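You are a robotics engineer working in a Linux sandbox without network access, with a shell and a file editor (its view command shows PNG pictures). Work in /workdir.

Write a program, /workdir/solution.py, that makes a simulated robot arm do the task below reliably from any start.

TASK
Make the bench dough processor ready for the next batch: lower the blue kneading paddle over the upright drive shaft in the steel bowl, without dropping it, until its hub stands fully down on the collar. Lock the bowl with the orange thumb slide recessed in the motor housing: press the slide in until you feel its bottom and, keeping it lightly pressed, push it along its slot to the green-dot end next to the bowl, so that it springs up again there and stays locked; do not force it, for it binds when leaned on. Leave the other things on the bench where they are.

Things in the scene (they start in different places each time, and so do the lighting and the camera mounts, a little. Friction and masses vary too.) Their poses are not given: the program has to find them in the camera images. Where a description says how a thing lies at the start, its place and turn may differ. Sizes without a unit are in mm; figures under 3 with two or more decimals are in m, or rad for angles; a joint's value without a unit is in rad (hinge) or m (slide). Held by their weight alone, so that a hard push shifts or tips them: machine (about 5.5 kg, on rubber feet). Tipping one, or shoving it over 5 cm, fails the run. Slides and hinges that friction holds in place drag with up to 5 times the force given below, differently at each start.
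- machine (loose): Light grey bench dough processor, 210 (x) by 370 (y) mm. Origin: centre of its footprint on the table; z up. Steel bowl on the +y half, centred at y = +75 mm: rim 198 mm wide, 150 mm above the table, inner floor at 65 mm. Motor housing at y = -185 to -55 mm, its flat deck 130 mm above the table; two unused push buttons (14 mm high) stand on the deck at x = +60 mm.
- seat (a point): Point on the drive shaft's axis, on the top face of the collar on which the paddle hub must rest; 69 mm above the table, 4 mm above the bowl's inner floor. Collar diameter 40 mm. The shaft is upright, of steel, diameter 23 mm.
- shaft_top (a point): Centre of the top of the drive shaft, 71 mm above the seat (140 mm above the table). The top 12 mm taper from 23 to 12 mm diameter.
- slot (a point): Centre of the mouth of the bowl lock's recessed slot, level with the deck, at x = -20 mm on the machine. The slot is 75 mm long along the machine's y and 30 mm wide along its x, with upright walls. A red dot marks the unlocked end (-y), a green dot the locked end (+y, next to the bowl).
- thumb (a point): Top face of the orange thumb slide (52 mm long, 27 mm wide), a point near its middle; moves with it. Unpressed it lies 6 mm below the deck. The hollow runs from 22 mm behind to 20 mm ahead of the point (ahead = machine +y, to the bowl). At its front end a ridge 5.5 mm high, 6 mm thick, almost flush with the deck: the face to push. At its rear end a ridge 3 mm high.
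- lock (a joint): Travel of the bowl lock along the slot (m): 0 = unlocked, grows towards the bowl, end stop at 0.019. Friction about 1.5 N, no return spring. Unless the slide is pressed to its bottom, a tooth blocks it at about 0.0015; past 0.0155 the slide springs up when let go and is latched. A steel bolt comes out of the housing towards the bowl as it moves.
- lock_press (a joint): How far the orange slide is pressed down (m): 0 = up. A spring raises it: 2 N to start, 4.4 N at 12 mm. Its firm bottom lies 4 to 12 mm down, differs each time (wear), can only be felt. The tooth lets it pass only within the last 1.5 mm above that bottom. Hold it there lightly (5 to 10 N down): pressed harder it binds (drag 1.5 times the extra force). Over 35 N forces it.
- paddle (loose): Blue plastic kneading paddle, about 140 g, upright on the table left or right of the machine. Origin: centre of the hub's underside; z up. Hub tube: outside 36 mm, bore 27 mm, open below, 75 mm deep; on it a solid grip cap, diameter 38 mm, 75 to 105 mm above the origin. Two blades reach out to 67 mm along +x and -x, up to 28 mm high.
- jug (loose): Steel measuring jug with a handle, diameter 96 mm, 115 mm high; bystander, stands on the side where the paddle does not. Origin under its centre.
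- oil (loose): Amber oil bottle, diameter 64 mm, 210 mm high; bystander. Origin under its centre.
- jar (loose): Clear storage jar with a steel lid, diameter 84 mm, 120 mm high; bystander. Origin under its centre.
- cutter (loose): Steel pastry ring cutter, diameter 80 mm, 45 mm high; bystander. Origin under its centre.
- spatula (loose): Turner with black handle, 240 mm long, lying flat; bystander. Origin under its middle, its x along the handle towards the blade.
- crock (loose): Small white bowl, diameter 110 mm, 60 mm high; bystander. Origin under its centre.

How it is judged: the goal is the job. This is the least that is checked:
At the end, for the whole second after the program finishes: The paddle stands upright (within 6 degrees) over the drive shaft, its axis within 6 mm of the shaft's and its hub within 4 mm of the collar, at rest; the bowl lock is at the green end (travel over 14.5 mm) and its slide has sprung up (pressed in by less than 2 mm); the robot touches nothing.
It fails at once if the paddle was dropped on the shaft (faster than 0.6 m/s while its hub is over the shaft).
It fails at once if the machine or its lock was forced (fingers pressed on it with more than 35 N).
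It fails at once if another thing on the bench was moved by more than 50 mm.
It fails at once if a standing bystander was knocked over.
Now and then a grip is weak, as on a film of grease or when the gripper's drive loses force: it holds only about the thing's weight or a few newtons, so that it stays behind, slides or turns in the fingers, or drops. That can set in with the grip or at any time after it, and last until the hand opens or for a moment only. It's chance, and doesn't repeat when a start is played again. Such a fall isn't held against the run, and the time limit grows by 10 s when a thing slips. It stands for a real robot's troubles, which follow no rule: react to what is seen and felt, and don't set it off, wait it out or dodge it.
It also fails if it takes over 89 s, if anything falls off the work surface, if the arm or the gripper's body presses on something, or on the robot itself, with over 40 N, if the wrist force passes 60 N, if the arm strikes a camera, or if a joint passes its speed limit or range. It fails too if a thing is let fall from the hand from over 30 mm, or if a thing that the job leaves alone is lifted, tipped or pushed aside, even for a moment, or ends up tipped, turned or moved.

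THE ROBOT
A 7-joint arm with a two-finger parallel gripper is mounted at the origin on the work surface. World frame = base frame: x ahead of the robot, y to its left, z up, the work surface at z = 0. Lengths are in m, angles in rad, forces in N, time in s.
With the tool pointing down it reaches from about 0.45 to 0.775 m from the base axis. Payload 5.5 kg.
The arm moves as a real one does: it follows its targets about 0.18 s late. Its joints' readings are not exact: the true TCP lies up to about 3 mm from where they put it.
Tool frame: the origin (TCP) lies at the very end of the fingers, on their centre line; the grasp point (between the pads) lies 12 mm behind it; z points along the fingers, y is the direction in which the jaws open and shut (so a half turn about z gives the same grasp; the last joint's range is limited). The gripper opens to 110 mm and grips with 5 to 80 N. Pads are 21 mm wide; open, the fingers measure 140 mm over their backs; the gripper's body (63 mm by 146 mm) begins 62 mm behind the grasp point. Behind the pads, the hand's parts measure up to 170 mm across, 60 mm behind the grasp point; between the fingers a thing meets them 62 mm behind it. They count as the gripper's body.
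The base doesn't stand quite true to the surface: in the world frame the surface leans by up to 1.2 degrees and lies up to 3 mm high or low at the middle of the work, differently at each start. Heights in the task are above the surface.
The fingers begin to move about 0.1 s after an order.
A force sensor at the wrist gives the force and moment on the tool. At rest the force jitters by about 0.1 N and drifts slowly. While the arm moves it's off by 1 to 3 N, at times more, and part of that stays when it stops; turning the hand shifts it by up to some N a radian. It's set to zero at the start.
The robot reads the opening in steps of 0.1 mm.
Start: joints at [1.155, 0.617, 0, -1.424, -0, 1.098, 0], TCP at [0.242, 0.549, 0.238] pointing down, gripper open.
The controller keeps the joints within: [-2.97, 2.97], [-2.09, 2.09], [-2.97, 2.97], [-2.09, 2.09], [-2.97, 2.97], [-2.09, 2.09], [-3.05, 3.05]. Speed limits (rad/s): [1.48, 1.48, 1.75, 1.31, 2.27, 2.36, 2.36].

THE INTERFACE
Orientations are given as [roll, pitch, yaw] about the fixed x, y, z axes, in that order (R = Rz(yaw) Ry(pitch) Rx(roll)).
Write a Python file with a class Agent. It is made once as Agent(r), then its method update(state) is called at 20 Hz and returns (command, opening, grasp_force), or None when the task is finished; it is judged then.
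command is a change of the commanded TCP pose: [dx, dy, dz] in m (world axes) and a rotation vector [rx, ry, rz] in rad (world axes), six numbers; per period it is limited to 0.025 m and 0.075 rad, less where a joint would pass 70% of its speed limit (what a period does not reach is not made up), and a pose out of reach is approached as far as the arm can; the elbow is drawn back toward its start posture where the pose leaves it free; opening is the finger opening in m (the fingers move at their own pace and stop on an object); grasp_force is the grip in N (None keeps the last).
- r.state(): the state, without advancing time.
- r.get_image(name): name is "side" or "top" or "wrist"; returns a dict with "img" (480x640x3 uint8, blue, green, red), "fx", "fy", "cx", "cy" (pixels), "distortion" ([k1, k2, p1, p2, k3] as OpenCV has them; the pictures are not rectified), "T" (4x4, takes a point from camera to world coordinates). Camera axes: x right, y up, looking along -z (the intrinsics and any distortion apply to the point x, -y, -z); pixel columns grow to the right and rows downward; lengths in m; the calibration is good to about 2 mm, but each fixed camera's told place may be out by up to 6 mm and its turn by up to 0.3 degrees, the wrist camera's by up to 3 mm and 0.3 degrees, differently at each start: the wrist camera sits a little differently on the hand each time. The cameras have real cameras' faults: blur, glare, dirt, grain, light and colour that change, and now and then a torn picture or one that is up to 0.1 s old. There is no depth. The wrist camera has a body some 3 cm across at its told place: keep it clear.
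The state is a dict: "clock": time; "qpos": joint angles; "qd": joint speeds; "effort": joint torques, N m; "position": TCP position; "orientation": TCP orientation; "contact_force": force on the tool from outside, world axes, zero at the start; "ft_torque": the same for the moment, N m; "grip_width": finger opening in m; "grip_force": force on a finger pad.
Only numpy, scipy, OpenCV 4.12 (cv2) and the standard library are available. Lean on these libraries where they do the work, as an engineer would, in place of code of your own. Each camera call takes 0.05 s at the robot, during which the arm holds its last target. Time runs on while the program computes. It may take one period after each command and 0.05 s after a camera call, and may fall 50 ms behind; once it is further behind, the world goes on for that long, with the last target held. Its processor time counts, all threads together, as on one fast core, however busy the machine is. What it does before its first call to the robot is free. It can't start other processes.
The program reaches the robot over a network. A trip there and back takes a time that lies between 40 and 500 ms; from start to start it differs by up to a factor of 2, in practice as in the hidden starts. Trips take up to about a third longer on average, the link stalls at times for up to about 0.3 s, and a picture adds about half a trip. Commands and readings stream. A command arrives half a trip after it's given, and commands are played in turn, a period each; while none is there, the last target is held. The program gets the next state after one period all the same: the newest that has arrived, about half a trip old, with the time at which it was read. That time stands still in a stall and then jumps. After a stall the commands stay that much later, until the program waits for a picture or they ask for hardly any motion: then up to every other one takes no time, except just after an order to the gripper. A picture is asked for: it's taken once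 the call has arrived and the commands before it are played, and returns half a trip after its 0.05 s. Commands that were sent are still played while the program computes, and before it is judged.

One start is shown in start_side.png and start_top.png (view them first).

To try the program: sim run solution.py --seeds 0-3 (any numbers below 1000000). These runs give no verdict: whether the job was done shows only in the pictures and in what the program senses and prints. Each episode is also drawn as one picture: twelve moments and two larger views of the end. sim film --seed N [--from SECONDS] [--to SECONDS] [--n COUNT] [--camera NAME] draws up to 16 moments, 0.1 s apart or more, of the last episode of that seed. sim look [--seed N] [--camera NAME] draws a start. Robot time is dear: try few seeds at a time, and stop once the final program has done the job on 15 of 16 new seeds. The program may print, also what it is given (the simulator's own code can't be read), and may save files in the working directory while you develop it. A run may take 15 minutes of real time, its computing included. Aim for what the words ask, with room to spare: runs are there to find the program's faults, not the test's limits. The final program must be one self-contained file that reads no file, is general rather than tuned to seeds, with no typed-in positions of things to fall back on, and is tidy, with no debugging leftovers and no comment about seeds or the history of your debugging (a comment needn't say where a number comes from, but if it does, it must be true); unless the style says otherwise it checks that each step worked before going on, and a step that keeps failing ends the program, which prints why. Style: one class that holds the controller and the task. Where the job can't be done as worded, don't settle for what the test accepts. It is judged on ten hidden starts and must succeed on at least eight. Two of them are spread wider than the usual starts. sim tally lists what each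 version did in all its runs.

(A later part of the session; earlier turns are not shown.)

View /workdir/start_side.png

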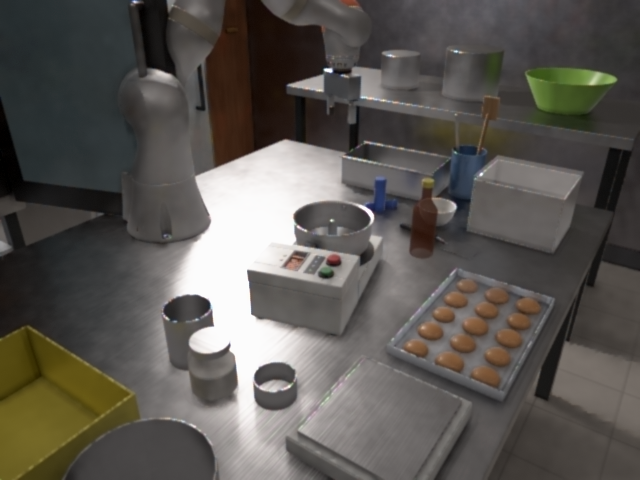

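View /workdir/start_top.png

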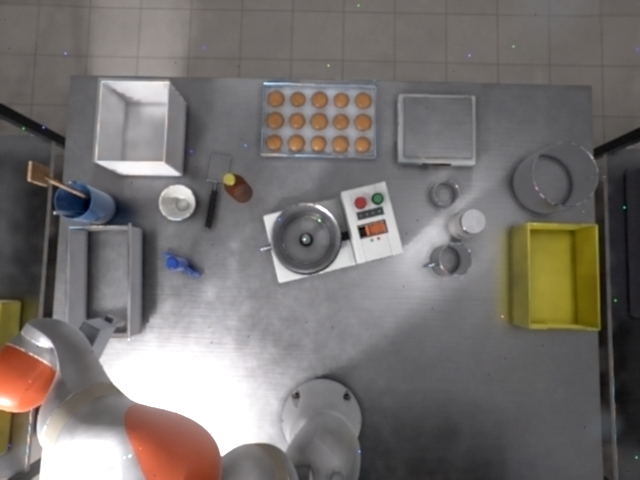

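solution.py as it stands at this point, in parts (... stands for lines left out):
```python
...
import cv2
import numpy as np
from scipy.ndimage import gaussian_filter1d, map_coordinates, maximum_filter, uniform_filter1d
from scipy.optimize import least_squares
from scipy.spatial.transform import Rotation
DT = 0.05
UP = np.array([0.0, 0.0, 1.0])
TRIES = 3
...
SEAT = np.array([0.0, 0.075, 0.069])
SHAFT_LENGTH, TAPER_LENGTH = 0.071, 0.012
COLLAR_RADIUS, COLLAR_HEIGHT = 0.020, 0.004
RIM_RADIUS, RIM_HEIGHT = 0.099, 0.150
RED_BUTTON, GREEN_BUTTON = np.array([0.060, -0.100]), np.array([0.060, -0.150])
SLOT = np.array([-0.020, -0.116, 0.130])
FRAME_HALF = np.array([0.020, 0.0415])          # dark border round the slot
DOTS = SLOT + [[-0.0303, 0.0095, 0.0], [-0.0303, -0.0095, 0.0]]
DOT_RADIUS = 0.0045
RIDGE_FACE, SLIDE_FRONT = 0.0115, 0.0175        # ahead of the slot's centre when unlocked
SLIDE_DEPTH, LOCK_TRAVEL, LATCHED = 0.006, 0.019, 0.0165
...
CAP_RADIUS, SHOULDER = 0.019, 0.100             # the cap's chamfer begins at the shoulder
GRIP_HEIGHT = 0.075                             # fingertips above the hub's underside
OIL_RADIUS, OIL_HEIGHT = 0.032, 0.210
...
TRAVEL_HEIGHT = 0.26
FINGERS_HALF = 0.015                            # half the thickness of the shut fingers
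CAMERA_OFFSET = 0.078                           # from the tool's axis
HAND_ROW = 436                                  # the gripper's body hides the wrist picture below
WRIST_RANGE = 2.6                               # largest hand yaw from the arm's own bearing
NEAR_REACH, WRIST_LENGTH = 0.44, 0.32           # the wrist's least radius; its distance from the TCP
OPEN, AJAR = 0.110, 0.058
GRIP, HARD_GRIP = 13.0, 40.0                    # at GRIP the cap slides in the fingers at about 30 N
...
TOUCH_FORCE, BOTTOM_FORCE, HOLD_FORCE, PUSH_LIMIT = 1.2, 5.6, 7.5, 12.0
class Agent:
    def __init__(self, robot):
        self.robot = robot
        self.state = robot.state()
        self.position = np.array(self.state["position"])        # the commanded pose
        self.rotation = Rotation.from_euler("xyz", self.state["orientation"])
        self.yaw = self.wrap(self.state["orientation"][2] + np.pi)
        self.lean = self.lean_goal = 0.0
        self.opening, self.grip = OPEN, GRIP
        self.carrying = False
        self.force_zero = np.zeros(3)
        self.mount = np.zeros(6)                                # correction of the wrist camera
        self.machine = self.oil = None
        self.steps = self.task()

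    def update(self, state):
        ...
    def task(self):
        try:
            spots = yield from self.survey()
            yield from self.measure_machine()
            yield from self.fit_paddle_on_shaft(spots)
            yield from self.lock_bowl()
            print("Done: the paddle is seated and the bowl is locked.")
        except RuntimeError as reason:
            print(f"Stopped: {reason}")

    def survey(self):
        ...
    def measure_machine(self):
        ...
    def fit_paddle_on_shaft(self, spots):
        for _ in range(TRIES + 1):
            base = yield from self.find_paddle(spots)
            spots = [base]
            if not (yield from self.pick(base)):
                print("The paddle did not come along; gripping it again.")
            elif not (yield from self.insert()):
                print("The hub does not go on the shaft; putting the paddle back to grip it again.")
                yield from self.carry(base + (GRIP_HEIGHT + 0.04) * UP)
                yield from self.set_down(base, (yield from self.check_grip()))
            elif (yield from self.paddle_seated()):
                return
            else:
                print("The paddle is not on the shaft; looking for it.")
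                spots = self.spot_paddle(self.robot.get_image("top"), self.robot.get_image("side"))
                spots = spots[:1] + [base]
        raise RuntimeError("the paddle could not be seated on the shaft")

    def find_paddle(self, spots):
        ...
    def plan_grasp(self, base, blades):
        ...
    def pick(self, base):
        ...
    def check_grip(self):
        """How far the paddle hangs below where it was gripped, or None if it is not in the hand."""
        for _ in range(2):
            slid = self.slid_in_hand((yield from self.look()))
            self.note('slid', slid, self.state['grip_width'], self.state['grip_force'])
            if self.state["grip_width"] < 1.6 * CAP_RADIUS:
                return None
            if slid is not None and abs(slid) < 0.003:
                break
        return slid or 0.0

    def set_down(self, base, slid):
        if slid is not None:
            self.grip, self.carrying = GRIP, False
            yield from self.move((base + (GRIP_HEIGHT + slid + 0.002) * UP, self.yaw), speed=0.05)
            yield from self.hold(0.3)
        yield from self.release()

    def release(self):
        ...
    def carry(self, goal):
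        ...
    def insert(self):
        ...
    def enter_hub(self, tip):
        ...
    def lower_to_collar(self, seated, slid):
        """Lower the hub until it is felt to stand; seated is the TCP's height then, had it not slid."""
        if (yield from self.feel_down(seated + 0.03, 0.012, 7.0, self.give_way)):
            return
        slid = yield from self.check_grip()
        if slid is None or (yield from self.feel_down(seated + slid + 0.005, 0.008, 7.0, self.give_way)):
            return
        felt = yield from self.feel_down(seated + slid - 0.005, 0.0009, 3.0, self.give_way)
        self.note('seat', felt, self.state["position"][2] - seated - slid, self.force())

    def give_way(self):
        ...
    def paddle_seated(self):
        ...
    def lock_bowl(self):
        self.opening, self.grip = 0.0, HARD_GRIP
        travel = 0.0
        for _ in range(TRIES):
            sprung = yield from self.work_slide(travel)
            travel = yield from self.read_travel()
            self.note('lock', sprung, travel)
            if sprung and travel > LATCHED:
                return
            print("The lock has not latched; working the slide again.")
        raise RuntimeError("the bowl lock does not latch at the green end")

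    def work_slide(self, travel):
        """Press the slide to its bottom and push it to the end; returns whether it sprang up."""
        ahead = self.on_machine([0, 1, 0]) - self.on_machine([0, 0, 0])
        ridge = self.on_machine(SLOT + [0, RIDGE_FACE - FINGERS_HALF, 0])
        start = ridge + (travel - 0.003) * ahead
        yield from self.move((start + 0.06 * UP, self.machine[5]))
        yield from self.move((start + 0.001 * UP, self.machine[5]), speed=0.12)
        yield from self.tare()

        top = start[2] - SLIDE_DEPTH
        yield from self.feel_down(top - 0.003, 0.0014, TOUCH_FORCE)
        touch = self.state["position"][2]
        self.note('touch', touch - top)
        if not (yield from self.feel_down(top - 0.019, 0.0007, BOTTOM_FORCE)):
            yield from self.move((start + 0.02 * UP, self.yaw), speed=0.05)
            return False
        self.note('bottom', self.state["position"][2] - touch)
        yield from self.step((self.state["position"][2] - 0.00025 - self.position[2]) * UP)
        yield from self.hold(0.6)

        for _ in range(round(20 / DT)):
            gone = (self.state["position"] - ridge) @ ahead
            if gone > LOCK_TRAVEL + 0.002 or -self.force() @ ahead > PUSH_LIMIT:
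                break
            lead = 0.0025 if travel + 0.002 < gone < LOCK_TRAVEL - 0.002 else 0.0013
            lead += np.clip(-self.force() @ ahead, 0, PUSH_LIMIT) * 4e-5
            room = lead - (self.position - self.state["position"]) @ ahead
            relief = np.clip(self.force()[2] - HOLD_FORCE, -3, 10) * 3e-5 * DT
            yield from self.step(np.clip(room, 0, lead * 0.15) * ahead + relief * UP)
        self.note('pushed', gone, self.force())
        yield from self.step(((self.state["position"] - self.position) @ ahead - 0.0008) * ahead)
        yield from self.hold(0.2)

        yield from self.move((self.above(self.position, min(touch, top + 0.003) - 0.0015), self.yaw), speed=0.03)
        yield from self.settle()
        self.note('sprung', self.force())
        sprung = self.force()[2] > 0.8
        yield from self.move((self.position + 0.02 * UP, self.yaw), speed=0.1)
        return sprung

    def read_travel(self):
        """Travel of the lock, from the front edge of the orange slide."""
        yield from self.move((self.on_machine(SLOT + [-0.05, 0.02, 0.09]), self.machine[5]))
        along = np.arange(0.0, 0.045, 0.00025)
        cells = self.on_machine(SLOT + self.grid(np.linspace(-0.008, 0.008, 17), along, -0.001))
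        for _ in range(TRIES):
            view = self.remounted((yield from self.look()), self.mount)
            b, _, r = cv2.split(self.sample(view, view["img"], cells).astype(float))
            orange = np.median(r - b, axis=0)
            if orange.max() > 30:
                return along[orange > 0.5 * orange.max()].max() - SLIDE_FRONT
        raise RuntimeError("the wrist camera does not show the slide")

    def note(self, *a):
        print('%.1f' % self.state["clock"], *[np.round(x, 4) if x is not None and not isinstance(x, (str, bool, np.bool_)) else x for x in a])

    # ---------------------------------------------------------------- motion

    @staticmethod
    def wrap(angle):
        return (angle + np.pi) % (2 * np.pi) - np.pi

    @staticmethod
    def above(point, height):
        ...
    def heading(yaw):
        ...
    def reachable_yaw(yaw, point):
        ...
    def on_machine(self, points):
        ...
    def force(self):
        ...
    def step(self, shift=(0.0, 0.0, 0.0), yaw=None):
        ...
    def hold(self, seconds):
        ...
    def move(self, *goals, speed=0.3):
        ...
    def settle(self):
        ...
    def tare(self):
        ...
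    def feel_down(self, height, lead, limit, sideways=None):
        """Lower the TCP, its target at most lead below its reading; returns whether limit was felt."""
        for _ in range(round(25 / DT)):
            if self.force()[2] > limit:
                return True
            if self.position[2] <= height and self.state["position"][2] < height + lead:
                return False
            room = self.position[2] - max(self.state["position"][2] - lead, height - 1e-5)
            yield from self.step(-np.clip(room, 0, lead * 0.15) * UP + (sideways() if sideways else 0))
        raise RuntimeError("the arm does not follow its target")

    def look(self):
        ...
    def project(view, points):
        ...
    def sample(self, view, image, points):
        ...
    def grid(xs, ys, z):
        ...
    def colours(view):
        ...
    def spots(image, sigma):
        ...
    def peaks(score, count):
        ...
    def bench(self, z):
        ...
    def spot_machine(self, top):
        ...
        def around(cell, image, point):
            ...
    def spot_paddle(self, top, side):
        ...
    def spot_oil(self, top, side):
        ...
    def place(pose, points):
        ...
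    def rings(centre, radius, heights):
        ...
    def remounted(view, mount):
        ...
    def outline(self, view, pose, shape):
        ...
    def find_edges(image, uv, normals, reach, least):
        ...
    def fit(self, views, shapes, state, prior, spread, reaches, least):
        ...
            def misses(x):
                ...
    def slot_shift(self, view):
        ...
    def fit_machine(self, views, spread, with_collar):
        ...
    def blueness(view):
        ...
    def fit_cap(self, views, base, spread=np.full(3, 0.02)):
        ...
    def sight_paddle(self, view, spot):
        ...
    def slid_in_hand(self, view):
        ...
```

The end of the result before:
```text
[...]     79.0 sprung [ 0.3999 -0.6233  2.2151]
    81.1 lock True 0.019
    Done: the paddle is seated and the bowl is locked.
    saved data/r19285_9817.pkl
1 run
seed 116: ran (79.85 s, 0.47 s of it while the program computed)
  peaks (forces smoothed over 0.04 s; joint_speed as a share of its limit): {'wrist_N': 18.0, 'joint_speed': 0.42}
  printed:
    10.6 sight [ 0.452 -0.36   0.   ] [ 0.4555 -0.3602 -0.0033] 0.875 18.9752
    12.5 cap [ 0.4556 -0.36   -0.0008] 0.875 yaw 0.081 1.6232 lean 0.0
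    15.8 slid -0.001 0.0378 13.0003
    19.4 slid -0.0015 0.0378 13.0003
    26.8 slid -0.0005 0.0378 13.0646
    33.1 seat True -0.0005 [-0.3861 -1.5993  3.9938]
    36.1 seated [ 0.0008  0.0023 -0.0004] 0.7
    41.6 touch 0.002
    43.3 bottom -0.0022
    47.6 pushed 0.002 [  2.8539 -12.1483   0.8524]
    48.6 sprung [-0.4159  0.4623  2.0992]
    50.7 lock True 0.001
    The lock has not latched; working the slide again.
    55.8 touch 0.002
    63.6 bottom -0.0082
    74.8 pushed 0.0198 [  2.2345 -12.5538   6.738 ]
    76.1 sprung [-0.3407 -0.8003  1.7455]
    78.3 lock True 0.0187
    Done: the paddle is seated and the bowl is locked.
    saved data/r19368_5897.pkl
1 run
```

```bash
cd /workdir; cp solution.py v1.py; python3 - <<'E'
import re
s=open('solution.py').read()
def rep(a,b):
    global s
    assert s.count(a)==1,(a,s.count(a)); s=s.replace(a,b)
rep('''            if self.state["grip_width"] < 1.6 * CAP_RADIUS:
                return None
''','''            if not 1.6 * CAP_RADIUS < self.state["grip_width"] < 2.2 * CAP_RADIUS:
                return None
''')
rep("        return slid or 0.0\n",'''        if slid is None and self.state["grip_force"] > 1.0:
            return 0.0                          # felt, though not seen
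        return slid
''')
rep('''            yield from self.move((base + (GRIP_HEIGHT + slid + 0.002) * UP, self.yaw), speed=0.05)
            yield from self.hold(0.3)
''','''            standing = base + (GRIP_HEIGHT + slid) * UP
            yield from self.move((standing + 0.003 * UP, self.yaw), speed=0.05)
            yield from self.tare()
            yield from self.feel_down(standing[2] - 0.010, 0.0012, TOUCH_FORCE)
''')
rep('''    def set_down(self, base, slid):
''','''    def set_down(self, base, slid):
        """Stand the paddle on the bench again, if it is still in the hand, and open."""
''')
rep("start + 0.001 * UP, self.machine[5]), speed=0.12","start + 0.002 * UP, self.machine[5]), speed=0.12")
rep('''        touch = self.state["position"][2]
''','')
rep('''            if self.force()[2] > limit:
''','''            if self.force()[2] < TOUCH_FORCE:
                self.free_height = self.state["position"][2]
            if self.force()[2] > limit:
''')
rep("        self.force_zero = np.zeros(3)\n","        self.force_zero = np.zeros(3)\n        self.free_height = None                                 # lowest TCP height that felt nothing\n")
rep("        felt = yield from self.feel_down(seated + slid - 0.005","        yield from self.feel_down(seated + slid - 0.005")
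s=s[:s.index("    def note(")]+s[s.index("    # ---------------------------------------------------------------- motion"):]
s=re.sub(r" *self\.note\(.*\n","",s)
i,j=s.index("    def work_slide"),s.index("    def read_travel")
s=s[:i]+'''    def work_slide(self, travel):
        """Press the slide to its bottom and push it to the end; returns whether it sprang up."""
        ahead = self.on_machine([0, 1, 0]) - self.on_machine([0, 0, 0])
        ridge = self.on_machine(SLOT + [0, RIDGE_FACE - FINGERS_HALF, 0])
        start = ridge + (travel - 0.003) * ahead
        yield from self.move((start + 0.06 * UP, self.machine[5]))
        yield from self.move((start + 0.002 * UP, self.machine[5]), speed=0.12)
        yield from self.tare()

        sprung, top = False, start[2] - SLIDE_DEPTH
        yield from self.feel_down(top - 0.002, 0.0014, TOUCH_FORCE)
        if (yield from self.feel_down(top - 0.019, 0.0007, BOTTOM_FORCE)):
            yield from self.step((self.state["position"][2] - 0.00025 - self.position[2]) * UP)
            yield from self.hold(0.6)
            yield from self.push_slide(ridge, ahead, travel)
            # A slide that has sprung up still presses on the fingers just below its top.
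            height = max(max(self.free_height, top - 0.004) - 0.0015, self.position[2])
            yield from self.move((self.above(self.position, height), self.yaw), speed=0.03)
            yield from self.settle()
            sprung = self.force()[2] > 0.8
        yield from self.move((self.above(self.position, start[2] + 0.015), self.yaw), speed=0.1)
        return sprung

    def push_slide(self, ridge, ahead, travel):
        """Push until a stop is felt, keeping a light press; most slowly at the tooth and at the end."""
        for _ in range(round(20 / DT)):
            gone = (self.state["position"] - ridge) @ ahead
            drag = -self.force() @ ahead
            if gone > LOCK_TRAVEL + 0.002 or drag > PUSH_LIMIT:
                break
            lead = 0.0025 if travel + 0.002 < gone < LOCK_TRAVEL - 0.002 else 0.0013
            lead += max(drag, 0) * 4e-5         # the arm gives way under load
            room = lead - (self.position - self.state["position"]) @ ahead
            relief = np.clip(self.force()[2] - HOLD_FORCE, -3, 10) * 3e-5 * DT
            yield from self.step(np.clip(room, 0, lead * 0.15) * ahead + relief * UP)
        yield from self.step(((self.state["position"] - self.position) @ ahead - 0.0008) * ahead)
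        yield from self.hold(0.2)

'''+s[j:]
rep('''            if sprung and travel > LATCHED:
                return
''','''            if sprung and travel > LATCHED:
                print(f"The lock stands at {1000 * travel:.1f} mm and its slide has sprung up.")
                return
''')
rep('''            elif (yield from self.paddle_seated()):
                return
''','''            elif (yield from self.paddle_seated()):
                print("The paddle stands on the collar.")
                return
''')
rep('''print("Done: the paddle is seated and the bowl is locked.")''','''print("Done.")''')
rep('''            view = self.remounted((yield from self.look()), self.mount)
            b, _, r = cv2.split(self.sample(view, view["img"], cells).astype(float))
''','''            view = self.remounted((yield from self.look()), self.mount)
            b, _, r = cv2.split(self.sample(view, view["img"], cells).astype(float))
''')
open('solution.py','w').write(s)
E
cat solution.py; python3 -m pyflakes solution.py; awk 'length>110' solution.py
```

```text
"""Seat the kneading paddle on the dough processor's shaft, then lock the bowl.

The fixed cameras give rough places. The wrist camera gives exact ones, and corrects its own
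mount from two views of the machine with the hand turned. Contacts are stiff and readings come
late, so near a contact the target is never let run far ahead of the last position read.
"""
import cv2
import numpy as np
from scipy.ndimage import gaussian_filter1d, map_coordinates, maximum_filter, uniform_filter1d
from scipy.optimize import least_squares
from scipy.spatial.transform import Rotation

DT = 0.05
UP = np.array([0.0, 0.0, 1.0])
TRIES = 3

# The machine, in its own frame (m).
SEAT = np.array([0.0, 0.075, 0.069])
SHAFT_LENGTH, TAPER_LENGTH = 0.071, 0.012
COLLAR_RADIUS, COLLAR_HEIGHT = 0.020, 0.004
RIM_RADIUS, RIM_HEIGHT = 0.099, 0.150
RED_BUTTON, GREEN_BUTTON = np.array([0.060, -0.100]), np.array([0.060, -0.150])
SLOT = np.array([-0.020, -0.116, 0.130])
FRAME_HALF = np.array([0.020, 0.0415])          # dark border round the slot
DOTS = SLOT + [[-0.0303, 0.0095, 0.0], [-0.0303, -0.0095, 0.0]]
DOT_RADIUS = 0.0045
RIDGE_FACE, SLIDE_FRONT = 0.0115, 0.0175        # ahead of the slot's centre when unlocked
SLIDE_DEPTH, LOCK_TRAVEL, LATCHED = 0.006, 0.019, 0.0165

# The paddle and the one bystander that is taller than the bowl (m).
CAP_RADIUS, SHOULDER = 0.019, 0.100             # the cap's chamfer begins at the shoulder
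GRIP_HEIGHT = 0.075                             # fingertips above the hub's underside
OIL_RADIUS, OIL_HEIGHT = 0.032, 0.210

# The hand.
TRAVEL_HEIGHT = 0.26
FINGERS_HALF = 0.015                            # half the thickness of the shut fingers
CAMERA_OFFSET = 0.078                           # from the tool's axis
HAND_ROW = 436                                  # the gripper's body hides the wrist picture below
WRIST_RANGE = 2.6                               # largest hand yaw from the arm's own bearing
NEAR_REACH, WRIST_LENGTH = 0.44, 0.32           # the wrist's least radius; its distance from the TCP
OPEN, AJAR = 0.110, 0.058
GRIP, HARD_GRIP = 13.0, 40.0                    # at GRIP the cap slides in the fingers at about 30 N

# Forces on the slide (N): its spring alone gives at most 4.4.
TOUCH_FORCE, BOTTOM_FORCE, HOLD_FORCE, PUSH_LIMIT = 1.2, 5.6, 7.5, 12.0


class Agent:
    def __init__(self, robot):
        self.robot = robot
        self.state = robot.state()
        self.position = np.array(self.state["position"])        # the commanded pose
        self.rotation = Rotation.from_euler("xyz", self.state["orientation"])
        self.yaw = self.wrap(self.state["orientation"][2] + np.pi)
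        self.lean = self.lean_goal = 0.0
        self.opening, self.grip = OPEN, GRIP
        self.carrying = False
        self.force_zero = np.zeros(3)
        self.free_height = None                                 # lowest TCP height that felt nothing
        self.mount = np.zeros(6)                                # correction of the wrist camera
        self.machine = self.oil = None
        self.steps = self.task()

    def update(self, state):
        self.state = state
        if self.carrying and state["grip_force"] < 0.8 * GRIP:
            self.grip = HARD_GRIP
        try:
            return next(self.steps), self.opening, self.grip
        except StopIteration:
            return None

    # ---------------------------------------------------------------- the task

    def task(self):
        try:
            spots = yield from self.survey()
            yield from self.measure_machine()
            yield from self.fit_paddle_on_shaft(spots)
            yield from self.lock_bowl()
            print("Done.")
        except RuntimeError as reason:
            print(f"Stopped: {reason}")

    def survey(self):
        """Find everything roughly; returns the likely places of the paddle."""
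        for _ in range(TRIES):
            top, side = self.robot.get_image("top"), self.robot.get_image("side")
            self.machine, spots = self.spot_machine(top), self.spot_paddle(top, side)
            self.oil = self.spot_oil(top, side)
            if self.machine is not None and spots:
                return spots
            yield from self.hold(0.3)
        raise RuntimeError("the fixed cameras do not show the machine and the paddle")

    def measure_machine(self):
        """Measure the machine, and the wrist camera's mount, from two sides."""
        yield from self.move((self.above(self.position, TRAVEL_HEIGHT), self.yaw))
        spread = np.r_[0.02, 0.02, 0.006, 0.01, 0.01, 0.1, [0.002] * 3, [0.003] * 3]
        for attempt in range(TRIES):
            views = []
            for turn, point in ((np.pi / 2, [0.0, -0.02, 0.28]), (0.0, [-0.04, -0.03, 0.28])):
                point = self.on_machine(np.add(point, [0.01 * attempt, 0, 0]))
                yield from self.move((point, self.machine[5] + turn))
                views.append((yield from self.look()))
            if self.fit_machine(views, spread, with_collar=True):
                return
        raise RuntimeError("the wrist camera does not show the slot and the shaft's collar")

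    def fit_paddle_on_shaft(self, spots):
        for _ in range(TRIES + 1):
            base = yield from self.find_paddle(spots)
            spots = [base]
            if not (yield from self.pick(base)):
                print("The paddle did not come along; gripping it again.")
            elif not (yield from self.insert()):
                print("The hub does not go on the shaft; putting the paddle back to grip it again.")
                yield from self.carry(base + (GRIP_HEIGHT + 0.04) * UP)
                yield from self.set_down(base, (yield from self.check_grip()))
            elif (yield from self.paddle_seated()):
                print("The paddle stands on the collar.")
                return
            else:
                print("The paddle is not on the shaft; looking for it.")
                spots = self.spot_paddle(self.robot.get_image("top"), self.robot.get_image("side"))
                spots = spots[:1] + [base]
        raise RuntimeError("the paddle could not be seated on the shaft")

    def find_paddle(self, spots):
        """Hover over the paddle, jaws along its blades; returns the centre of the hub's underside."""
        self.opening = AJAR
        for spot in spots * 2:
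            yaw = self.reachable_yaw(self.yaw, spot)
            point = self.above(spot, TRAVEL_HEIGHT) - (CAMERA_OFFSET - 0.04) * self.heading(yaw)
            yield from self.move((self.above(self.position, TRAVEL_HEIGHT), self.yaw), (point, yaw))
            first = yield from self.look()
            sighting = self.sight_paddle(first, spot)
            if sighting is None:
                continue
            base, blades = sighting
            yaw, self.lean_goal = self.plan_grasp(base, blades)
            yield from self.move((self.above(base, TRAVEL_HEIGHT), yaw), (base + 0.17 * UP, yaw))
            base, share = self.fit_cap([first, (yield from self.look())], base)
            if share > 0.35 and abs(base[2]) < 0.02:
                return base
        raise RuntimeError("the paddle is nowhere to be seen standing upright on the bench")

    def plan_grasp(self, base, blades):
        """Yaw and lean of the hand for gripping the paddle.

        The jaws open along the blades, where the bench is free, unless the hand would meet something
        tall. Close to the robot's base the hand leans outward about the jaws' axis.
        """
        bearing = np.arctan2(base[1], base[0])
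        yaws = bearing + np.linspace(-WRIST_RANGE, WRIST_RANGE, 105)
        leans = max(0.0, NEAR_REACH - np.hypot(*base[:2])) / WRIST_LENGTH / np.cos(yaws - bearing)
        cost = np.abs(np.cos(yaws - blades)) + 0.15 * np.abs(yaws - self.yaw) + 100 * leans ** 2
        body, camera = (-0.032, 0.032, 0.085), (0.0, CAMERA_OFFSET + 0.02, 0.025)
        for centre, radius, parts in ((self.oil, OIL_RADIUS, (body, camera)),
                                      (self.on_machine(SEAT), RIM_RADIUS, (body,))):
            dx, dy, _ = centre - base
            ahead = dx * np.cos(yaws) + dy * np.sin(yaws)
            aside = np.abs(dy * np.cos(yaws) - dx * np.sin(yaws))
            for back, front, half in parts:
                gap = np.hypot(ahead - ahead.clip(back, front), (aside - half).clip(0)) - radius
                cost += 100 * (0.04 - gap).clip(0)
        return yaws[cost.argmin()], leans[cost.argmin()]

    def pick(self, base):
        """Grip the cap and lift it a little; if it does not come along, set it down and let go."""
        grasp = base + GRIP_HEIGHT * UP
        yield from self.move((grasp, self.yaw), speed=0.15)
        yield from self.hold(0.2)
        self.opening = 0.0
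        yield from self.hold(0.6)
        yield from self.move((grasp + 0.015 * UP, self.yaw), speed=0.06)
        slid = yield from self.check_grip()
        if slid is not None and slid < 0.004 and self.state["grip_force"] > 0.8 * GRIP:
            self.carrying = True
            return True
        yield from self.set_down(base, slid)
        return False

    def check_grip(self):
        """How far the paddle hangs below where it was gripped, or None if it is not in the hand."""
        for _ in range(2):
            slid = self.slid_in_hand((yield from self.look()))
            if not 1.6 * CAP_RADIUS < self.state["grip_width"] < 2.2 * CAP_RADIUS:
                return None
            if slid is not None and abs(slid) < 0.003:
                break
        if slid is None and self.state["grip_force"] > 1.0:
            return 0.0                          # felt, though not seen
        return slid

    def set_down(self, base, slid):
        """Stand the paddle on the bench again, if it is still in the hand, and open."""
        if slid is not None:
            self.grip, self.carrying = GRIP, False
            standing = base + (GRIP_HEIGHT + slid) * UP
            yield from self.move((standing + 0.003 * UP, self.yaw), speed=0.05)
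            yield from self.tare()
            yield from self.feel_down(standing[2] - 0.010, 0.0012, TOUCH_FORCE)
        yield from self.release()

    def release(self):
        self.opening, self.grip, self.carrying = AJAR, GRIP, False
        yield from self.hold(0.5)
        self.lean_goal = 0.0

    def carry(self, goal):
        """Take the paddle to the goal over the top of everything on the bench."""
        height = OIL_HEIGHT + 0.03 + GRIP_HEIGHT
        yaw = self.reachable_yaw(self.yaw, goal)
        yield from self.move((self.above(self.position, height), self.yaw),
                             (self.above(goal, height), yaw), (goal, yaw))

    def insert(self):
        """Lower the paddle down the shaft; returns False if it is blocked at the top, still in the hand."""
        seated = self.on_machine(SEAT + GRIP_HEIGHT * UP)
        yield from self.carry(seated + (SHAFT_LENGTH + 0.035) * UP)
        slid = yield from self.check_grip()
        if slid is not None:
            if not (yield from self.enter_hub(seated + (slid + SHAFT_LENGTH) * UP)):
                return False
            yield from self.lower_to_collar(seated[2], slid)
        yield from self.release()
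        return True

    def enter_hub(self, tip):
        """Feel the hub over the shaft's taper; tip is the TCP at which it meets the shaft's top."""
        yield from self.move((tip + 0.004 * UP, self.yaw), speed=0.1)
        yield from self.tare()
        for _ in range(TRIES):
            if not (yield from self.feel_down(tip[2] - TAPER_LENGTH - 0.002, 0.003, 7.0, self.give_way)):
                return True
            aside = np.clip(self.force() * [1, 1, 0] * 5e-4, -0.002, 0.002)
            yield from self.move((self.state["position"] + aside + 0.002 * UP, self.yaw), speed=0.03)
            yield from self.settle()
        return False

    def lower_to_collar(self, seated, slid):
        """Lower the hub until it is felt to stand; seated is the TCP's height then, had it not slid."""
        if (yield from self.feel_down(seated + 0.03, 0.012, 7.0, self.give_way)):
            return
        slid = yield from self.check_grip()
        if slid is None or (yield from self.feel_down(seated + slid + 0.005, 0.008, 7.0, self.give_way)):
            return
        yield from self.feel_down(seated + slid - 0.005, 0.0009, 3.0, self.give_way)

    def give_way(self):
        """Sideways step that yields to the shaft."""
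        side = self.force() * [1, 1, 0]
        return side * max(0.0, 1 - 1.5 / max(np.linalg.norm(side), 1e-6)) * 1e-4 * DT

    def paddle_seated(self):
        """Look at the machine again: does the cap stand where a seated paddle's must?"""
        yield from self.move((self.above(self.position, TRAVEL_HEIGHT), self.yaw))
        for x in (-0.04, -0.01):
            yield from self.move((self.on_machine([x, -0.02, 0.28]), self.machine[5]))
            view = yield from self.look()
            self.fit_machine([view], np.r_[0.003, 0.003, [1e-5] * 3, 0.005, [1e-5] * 6], with_collar=False)
            seat = self.on_machine(SEAT + SHOULDER * UP) - SHOULDER * UP
            base, share = self.fit_cap([view], seat, np.full(3, 0.002))
            if share > 0.35 and np.linalg.norm(base - seat) < 0.006:
                return True
        return False

    def lock_bowl(self):
        self.opening, self.grip = 0.0, HARD_GRIP
        travel = 0.0
        for _ in range(TRIES):
            sprung = yield from self.work_slide(travel)
            travel = yield from self.read_travel()
            if sprung and travel > LATCHED:
                print(f"The lock stands at {1000 * travel:.1f} mm and its slide has sprung up.")
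                return
            print("The lock has not latched; working the slide again.")
        raise RuntimeError("the bowl lock does not latch at the green end")

    def work_slide(self, travel):
        """Press the slide to its bottom and push it to the end; returns whether it sprang up."""
        ahead = self.on_machine([0, 1, 0]) - self.on_machine([0, 0, 0])
        ridge = self.on_machine(SLOT + [0, RIDGE_FACE - FINGERS_HALF, 0])
        start = ridge + (travel - 0.003) * ahead
        yield from self.move((start + 0.06 * UP, self.machine[5]))
        yield from self.move((start + 0.002 * UP, self.machine[5]), speed=0.12)
        yield from self.tare()

        sprung, top = False, start[2] - SLIDE_DEPTH
        yield from self.feel_down(top - 0.002, 0.0014, TOUCH_FORCE)
        if (yield from self.feel_down(top - 0.019, 0.0007, BOTTOM_FORCE)):
            yield from self.step((self.state["position"][2] - 0.00025 - self.position[2]) * UP)
            yield from self.hold(0.6)
            yield from self.push_slide(ridge, ahead, travel)
            # A slide that has sprung up still presses on the fingers just below its top.
            height = max(max(self.free_height, top - 0.004) - 0.0015, self.position[2])
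            yield from self.move((self.above(self.position, height), self.yaw), speed=0.03)
< truncated lines 300-375 >
.../ speed, np.abs(legs[:, 3]) / 1.0)
        times = np.r_[0, np.cumsum(seconds + 1e-6)]
        ticks = np.arange(-3 * DT, times[-1] + 4 * DT, DT)
        path = np.column_stack([np.interp(ticks, times, column) for column in poses.T])
        for pose in uniform_filter1d(path, 7, axis=0, mode="nearest")[1:]:
            yield from self.step(pose[:3] - self.position, pose[3])

    def settle(self):
        """Wait until the readings show the arm at its target."""
        for _ in range(40):
            if np.linalg.norm(self.state["position"] - self.position) < 5e-4:
                return
            yield from self.step()

    def tare(self):
        yield from self.settle()
        readings = []
        for _ in range(5):
            yield from self.step()
            readings.append(self.state["contact_force"])
        self.force_zero = np.mean(readings[1:], axis=0)

    def feel_down(self, height, lead, limit, sideways=None):
        """Lower the TCP, its target at most lead below its reading; returns whether limit was felt."""
        for _ in range(round(25 / DT)):
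            if self.force()[2] < TOUCH_FORCE:
                self.free_height = self.state["position"][2]
            if self.force()[2] > limit:
                return True
            if self.position[2] <= height and self.state["position"][2] < height + lead:
                return False
            room = self.position[2] - max(self.state["position"][2] - lead, height - 1e-5)
            yield from self.step(-np.clip(room, 0, lead * 0.15) * UP + (sideways() if sideways else 0))
        raise RuntimeError("the arm does not follow its target")

    def look(self):
        """Wrist picture with the arm at rest. If a target was out of reach, go on from where the arm is."""
        yield from self.hold(0.4)
        view = self.robot.get_image("wrist")
        self.state = self.robot.state()
        off = np.linalg.norm(self.state["position"] - self.position)
        if off > 0.003 and np.abs(self.state["qd"]).max() < 0.01:
            self.position = np.array(self.state["position"])
            self.rotation = Rotation.from_euler("xyz", self.state["orientation"])
        return view

    # ---------------------------------------------------------------- pictures

    @staticmethod
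    def project(view, points):
        """Pixels of world points."""
        c = (points - view["T"][:3, 3]) @ view["T"][:3, :3]
        n = c[..., :2] * [1, -1] / -c[..., 2:]
        r2 = np.minimum((n * n).sum(-1, keepdims=True), 1.0)
        k1, k2, _, _, k3 = view["distortion"]
        n = n * (1 + r2 * (k1 + r2 * (k2 + r2 * k3)))
        return n * [view["fx"], view["fy"]] + [view["cx"], view["cy"]]

    def sample(self, view, image, points):
        """The image's values at a grid of world points."""
        uv = self.project(view, points).astype(np.float32)
        return cv2.remap(image, uv, None, cv2.INTER_LINEAR)

    @staticmethod
    def grid(xs, ys, z):
        x, y = np.meshgrid(xs, ys, indexing="ij")
        return np.dstack([x, y, np.full_like(x, z)])

    @staticmethod
    def colours(view):
        """Log blue, green and red, balanced so that the steel bench is neutral."""
        logs = np.log(cv2.medianBlur(view["img"], 3).astype(np.float32) + 15)
        few = logs[::8, ::8].reshape(-1, 3)
        return cv2.split(logs - np.median(few - few.mean(1, keepdims=True), axis=0))

    @staticmethod
    def spots(image, sigma):
        """Response to spots of about the given size in cells."""
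        return (cv2.GaussianBlur(image, (0, 0), sigma)
                - cv2.GaussianBlur(image, (0, 0), 3 * sigma))

    @staticmethod
    def peaks(score, count):
        cells = np.argwhere(score == maximum_filter(score, 15))
        return [tuple(c) for c in cells[np.argsort(-score[tuple(cells.T)])[:count]]]

    def bench(self, z):
        return self.grid(np.arange(0.2, 0.9, 0.004), np.arange(-0.64, 0.64, 0.004), z)

    def spot_machine(self, top):
        """Rough machine pose from its buttons, its orange slide and its light deck, or None."""
        b, g, r = self.colours(top)
        cells = self.bench(0.137)
        red, green, orange = (self.spots(self.sample(top, m.clip(0), cells), 2)
                              for m in (r - g - np.abs(g - b), g - np.maximum(r, b), r - b))
        light = cv2.GaussianBlur(self.sample(top, g, cells), (0, 0), 1.5)
        yaws = np.radians(np.arange(-180, 180, 0.5))
        turns = Rotation.from_euler("z", yaws[:, None]).as_matrix()[:, :2, :2]

        def around(cell, image, point):
            return map_coordinates(image, (cell + turns @ (point - RED_BUTTON) / 0.004).T)

        best, pose = 0.08, None
        for cell in self.peaks(red, 6):
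            deck = around(cell, light, SLOT[:2] - [0.055, 0]) - around(cell, light, SLOT[:2] + [0, 0.027])
            score = (red[cell] * around(cell, orange, SLOT[:2] - [0, 0.0085]).clip(0)
                     * (around(cell, green, GREEN_BUTTON).clip(0) + 0.005) * deck.clip(0.02, 0.4)) ** 0.25
            k = score.argmax()
            if score[k] > best:
                best, pose = score[k], np.r_[cells[cell][:2] - turns[k] @ RED_BUTTON, 0, 0, 0, yaws[k]]
        return pose

    def spot_paddle(self, top, side):
        """Likely places of the paddle's hub, the best first."""
        score = 0
        for view, weight in ((top, 1.0), (side, 0.4)):
            b, g, r = self.colours(view)
            blue = np.clip(b - np.maximum(g, r), 0, 0.6)
            column = np.mean([self.sample(view, blue, self.bench(z)) for z in (0.03, 0.065, 0.1)], 0)
            score = score + weight * self.spots(column, 2.5)
        cells = self.bench(0.0)
        score[np.linalg.norm(cells, axis=2) > 0.82] = -1
        return [cells[c] for c in self.peaks(score, 3) if score[c] > 0.01]

    def spot_oil(self, top, side):
        """Place of the oil bottle: an amber column under a yellow cap. Glare may hide it from the top."""
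        score = 1.0
        for view, floor in ((top, 0.03), (side, 0.002)):
            b, g, r = self.colours(view)
            amber, yellow = np.clip(r - g, 0, 0.4), np.clip(g - b, 0, 0.4)
            body = np.mean([self.sample(view, amber, self.bench(z)) for z in (0.04, 0.08, 0.12)], 0)
            cap = self.sample(view, yellow, self.bench(OIL_HEIGHT - 0.005))
            for part, size in ((body, 4), (cap, 2.5)):
                score = score * (self.spots(part, size).clip(0) + floor)
        cells = self.bench(0.0)
        score[np.abs(cells[..., 1]) > 0.59] = 0
        return cells[self.peaks(score, 1)[0]]

    # ---------------------------------------------------------------- outline fitting

    @staticmethod
    def place(pose, points):
        """World coordinates of a body's points; a pose is [position, rotation vector]."""
        return points @ cv2.Rodrigues(pose[3:6])[0].T + pose[:3]

    @staticmethod
    def rings(centre, radius, heights):
        a = np.linspace(0, 2 * np.pi, 40, endpoint=False)
        return centre + np.vstack([np.c_[radius * np.cos(a), radius * np.sin(a), 0 * a + z] for z in heights])

    @staticmethod
    def remounted(view, mount):
        """The wrist view with its camera's told pose corrected."""
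        shift = np.eye(4)
        shift[:3, :3], shift[:3, 3] = cv2.Rodrigues(mount[3:])[0], mount[:3]
        return dict(view, T=view["T"] @ shift)

    def outline(self, view, pose, shape):
        """Body points along a convex shape's silhouette, and its outward normals in the picture."""
        uv = self.project(view, self.place(pose, shape))
        hull = cv2.convexHull(uv.astype(np.float32), returnPoints=False).ravel()
        points, normals = [], []
        for i, j in zip(hull, np.roll(hull, -1)):
            d = uv[j] - uv[i]
            length = np.hypot(*d)
            count = max(1, int(length / 4))
            points.append(shape[i] + np.outer((np.arange(count) + 0.5) / count, shape[j] - shape[i]))
            normals.append(np.tile([d[1] / length, -d[0] / length], (count, 1)))
        return np.vstack(points), np.vstack(normals)

    @staticmethod
    def find_edges(image, uv, normals, reach, least):
        """Where the image falls most steeply along each normal, and whether it does so clearly."""
        steps = np.arange(-reach - 1, reach + 1.1, 0.5)
        lines = uv[:, None] + steps[:, None] * normals[:, None]
        values = cv2.remap(image, lines.astype(np.float32), None, cv2.INTER_LINEAR,
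                           borderMode=cv2.BORDER_REPLICATE)
        fall = -2 * gaussian_filter1d(values, 2.0, axis=1, order=1, mode="nearest")
        k = fall[:, 1:-1].argmax(1) + 1
        before, peak, after = (fall[np.arange(len(k)), k + i] for i in (-1, 0, 1))
        offset = steps[k] + 0.25 * (after - before) / np.maximum(2 * peak - before - after, 1e-6)
        inside = np.all((uv > 3) & (uv < [636, HAND_ROW]), axis=1)
        return uv + offset[:, None] * normals, inside & (peak > least) & (peak >= np.maximum(before, after))

    def fit(self, views, shapes, state, prior, spread, reaches, least):
        """Fit a body's outlines to the views' "edges" images.

        state is [body pose, camera mount], expected to lie within spread of prior.
        Returns the state and, by view and shape, the share of the outline that was found.
        """
        for reach in reaches:
            matches = []
            for view in views:
                camera = self.remounted(view, state[6:])
                for shape in shapes:
                    points, normals = self.outline(camera, state, shape)
                    uv = self.project(camera, self.place(state, points))
                    found, good = self.find_edges(view["edges"], uv, normals, reach, least)
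                    matches.append((view, points[good], normals[good], found[good], len(good)))

            def misses(x):
                return [((self.project(self.remounted(v, x[6:]), self.place(x, p)) - f) * n).sum(1)
                        for v, p, n, f, _ in matches]

            for _ in range(2):
                weights = 1 / np.sqrt(1 + (np.concatenate(misses(state)) / (0.25 * reach)) ** 2)
                state = least_squares(
                    lambda x: np.r_[weights * np.concatenate(misses(x)), (x - prior) / spread],
                    state, method="lm", x_scale=0.01, max_nfev=27).x
        shares = [np.sum(np.abs(e) < 1.2) / m[-1] for e, m in zip(misses(state), matches)]
        return state, np.reshape(shares, (len(views), len(shapes)))

    def slot_shift(self, view):
        """How far the slot's dark patch lies from where it is expected, and how well it matches."""
        cells = self.grid(np.arange(-80, 66) * 1e-3, np.arange(-90, 91) * 1e-3, 0.0)
        patch = self.sample(view, view["img"][..., 0], self.on_machine(cells + SLOT))
        window = cells[35:-35, 35:-35]
        dark = np.all(np.abs(window[..., :2]) < FRAME_HALF, axis=2)
        for dot in DOTS - SLOT:
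            dark |= np.linalg.norm(window - dot, axis=2) < DOT_RADIUS
        match = cv2.matchTemplate(patch, (~dark).astype(np.uint8) * 255, cv2.TM_CCOEFF_NORMED)
        _, quality, _, (col, row) = cv2.minMaxLoc(match)
        return Rotation.from_rotvec(self.machine[3:]).apply([row - 35, col - 35, 0]) * 1e-3, quality

    def fit_machine(self, views, spread, with_collar):
        """Update the machine's pose and the camera's mount, each within its spread; returns success."""
        corners = SLOT + np.c_[FRAME_HALF * [[1, 1], [1, -1], [-1, -1], [-1, 1]], np.zeros(4)]
        shapes = [corners] + [self.rings(dot, DOT_RADIUS, [0]) for dot in DOTS]
        if with_collar:
            shapes.append(self.rings(SEAT, COLLAR_RADIUS, [-COLLAR_HEIGHT, 0]))
        shifts, qualities = zip(*(self.slot_shift(self.remounted(v, self.mount)) for v in views))
        if min(qualities) < 0.45:
            return False
        views = [dict(v, edges=-np.sqrt(v["img"].mean(2, dtype=np.float32))) for v in views]
        prior = np.r_[self.machine, self.mount]
        state = prior + np.r_[np.mean(shifts, 0), np.zeros(9)]
        state, _ = self.fit(views, shapes[:1], state, prior, spread, (12, 6), 0.3)
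        state, shares = self.fit(views, shapes, state, prior, spread, (6, 3, 2), 0.12)
        if shares[:, 0].min() < 0.55 or shares[:, -1].max() < 0.25:
            return False
        self.machine, self.mount = state[:6], state[6:]
        return True

    @staticmethod
    def blueness(view):
        b, g, r = cv2.split(np.log(view["img"].astype(np.float32) + 15))
        blue = cv2.GaussianBlur(b - (g + r) / 2, (0, 0), 0.8)
        return blue - np.median(blue[::8, ::8])

    def fit_cap(self, views, base, spread=np.full(3, 0.02)):
        """Base of the upright paddle from its cap's shoulder, and the share of that which was found."""
        views = [dict(view, edges=self.blueness(view)) for view in views]
        prior = np.r_[base, np.zeros(3), self.mount]
        state, shares = self.fit(views, [self.rings(0, CAP_RADIUS, [SHOULDER])], prior, prior,
                                 np.r_[spread, [1e-5] * 9], (12, 6, 3, 2), 0.04)
        return state[:3], shares.min()

    def sight_paddle(self, view, spot):
        """Base and blade direction of a paddle standing near the spot, or None."""
        span = np.arange(-0.1, 0.1, 0.001)
        cells = spot + self.grid(span, span, SHOULDER)
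        camera = self.remounted(view, self.mount)
        blue = self.sample(camera, self.blueness(view), cells)
        mask = (blue > max(0.15, 0.45 * np.percentile(blue, 99))).astype(np.uint8)
        depth = cv2.distanceTransform(mask, cv2.DIST_L2, 5)
        cell = np.unravel_index(depth.argmax(), depth.shape)
        base, share = self.fit_cap([view], cells[cell] - SHOULDER * UP, np.array([0.02, 0.02, 0.003]))
        if not 12 < depth.max() < 23 or share < 0.5:
            return None
        angles = np.radians(np.arange(0, 360, 3))
        rays = np.stack([self.heading(a) for a in angles])
        fan = base + 0.02 * UP + rays[:, None] * np.linspace(0.035, 0.06, 10)[:, None]
        seen = self.sample(camera, self.blueness(view), fan).mean(1)
        both = gaussian_filter1d(seen[:60] + seen[60:], 2, mode="wrap")
        return base, angles[both.argmax()]

    def slid_in_hand(self, view):
        """How far down the held cap has slid, from its far edge, or None if that does not show."""
        slides = np.arange(-0.006, 0.032, 0.0005)
        arc = np.stack([self.heading(self.yaw + np.pi + a) for a in np.linspace(-0.7, 0.7, 15)])
        centres = self.position + np.outer(SHOULDER - GRIP_HEIGHT - slides, UP)
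        camera, blue = self.remounted(view, self.mount), self.blueness(view)
        inside, outside = (self.sample(camera, blue, centres[:, None] + (CAP_RADIUS + d) * arc)
                           for d in (-0.0007, 0.0007))
        contrast = (inside - outside).mean(1)
        return slides[contrast.argmax()] if contrast.max() > 0.12 else None
```

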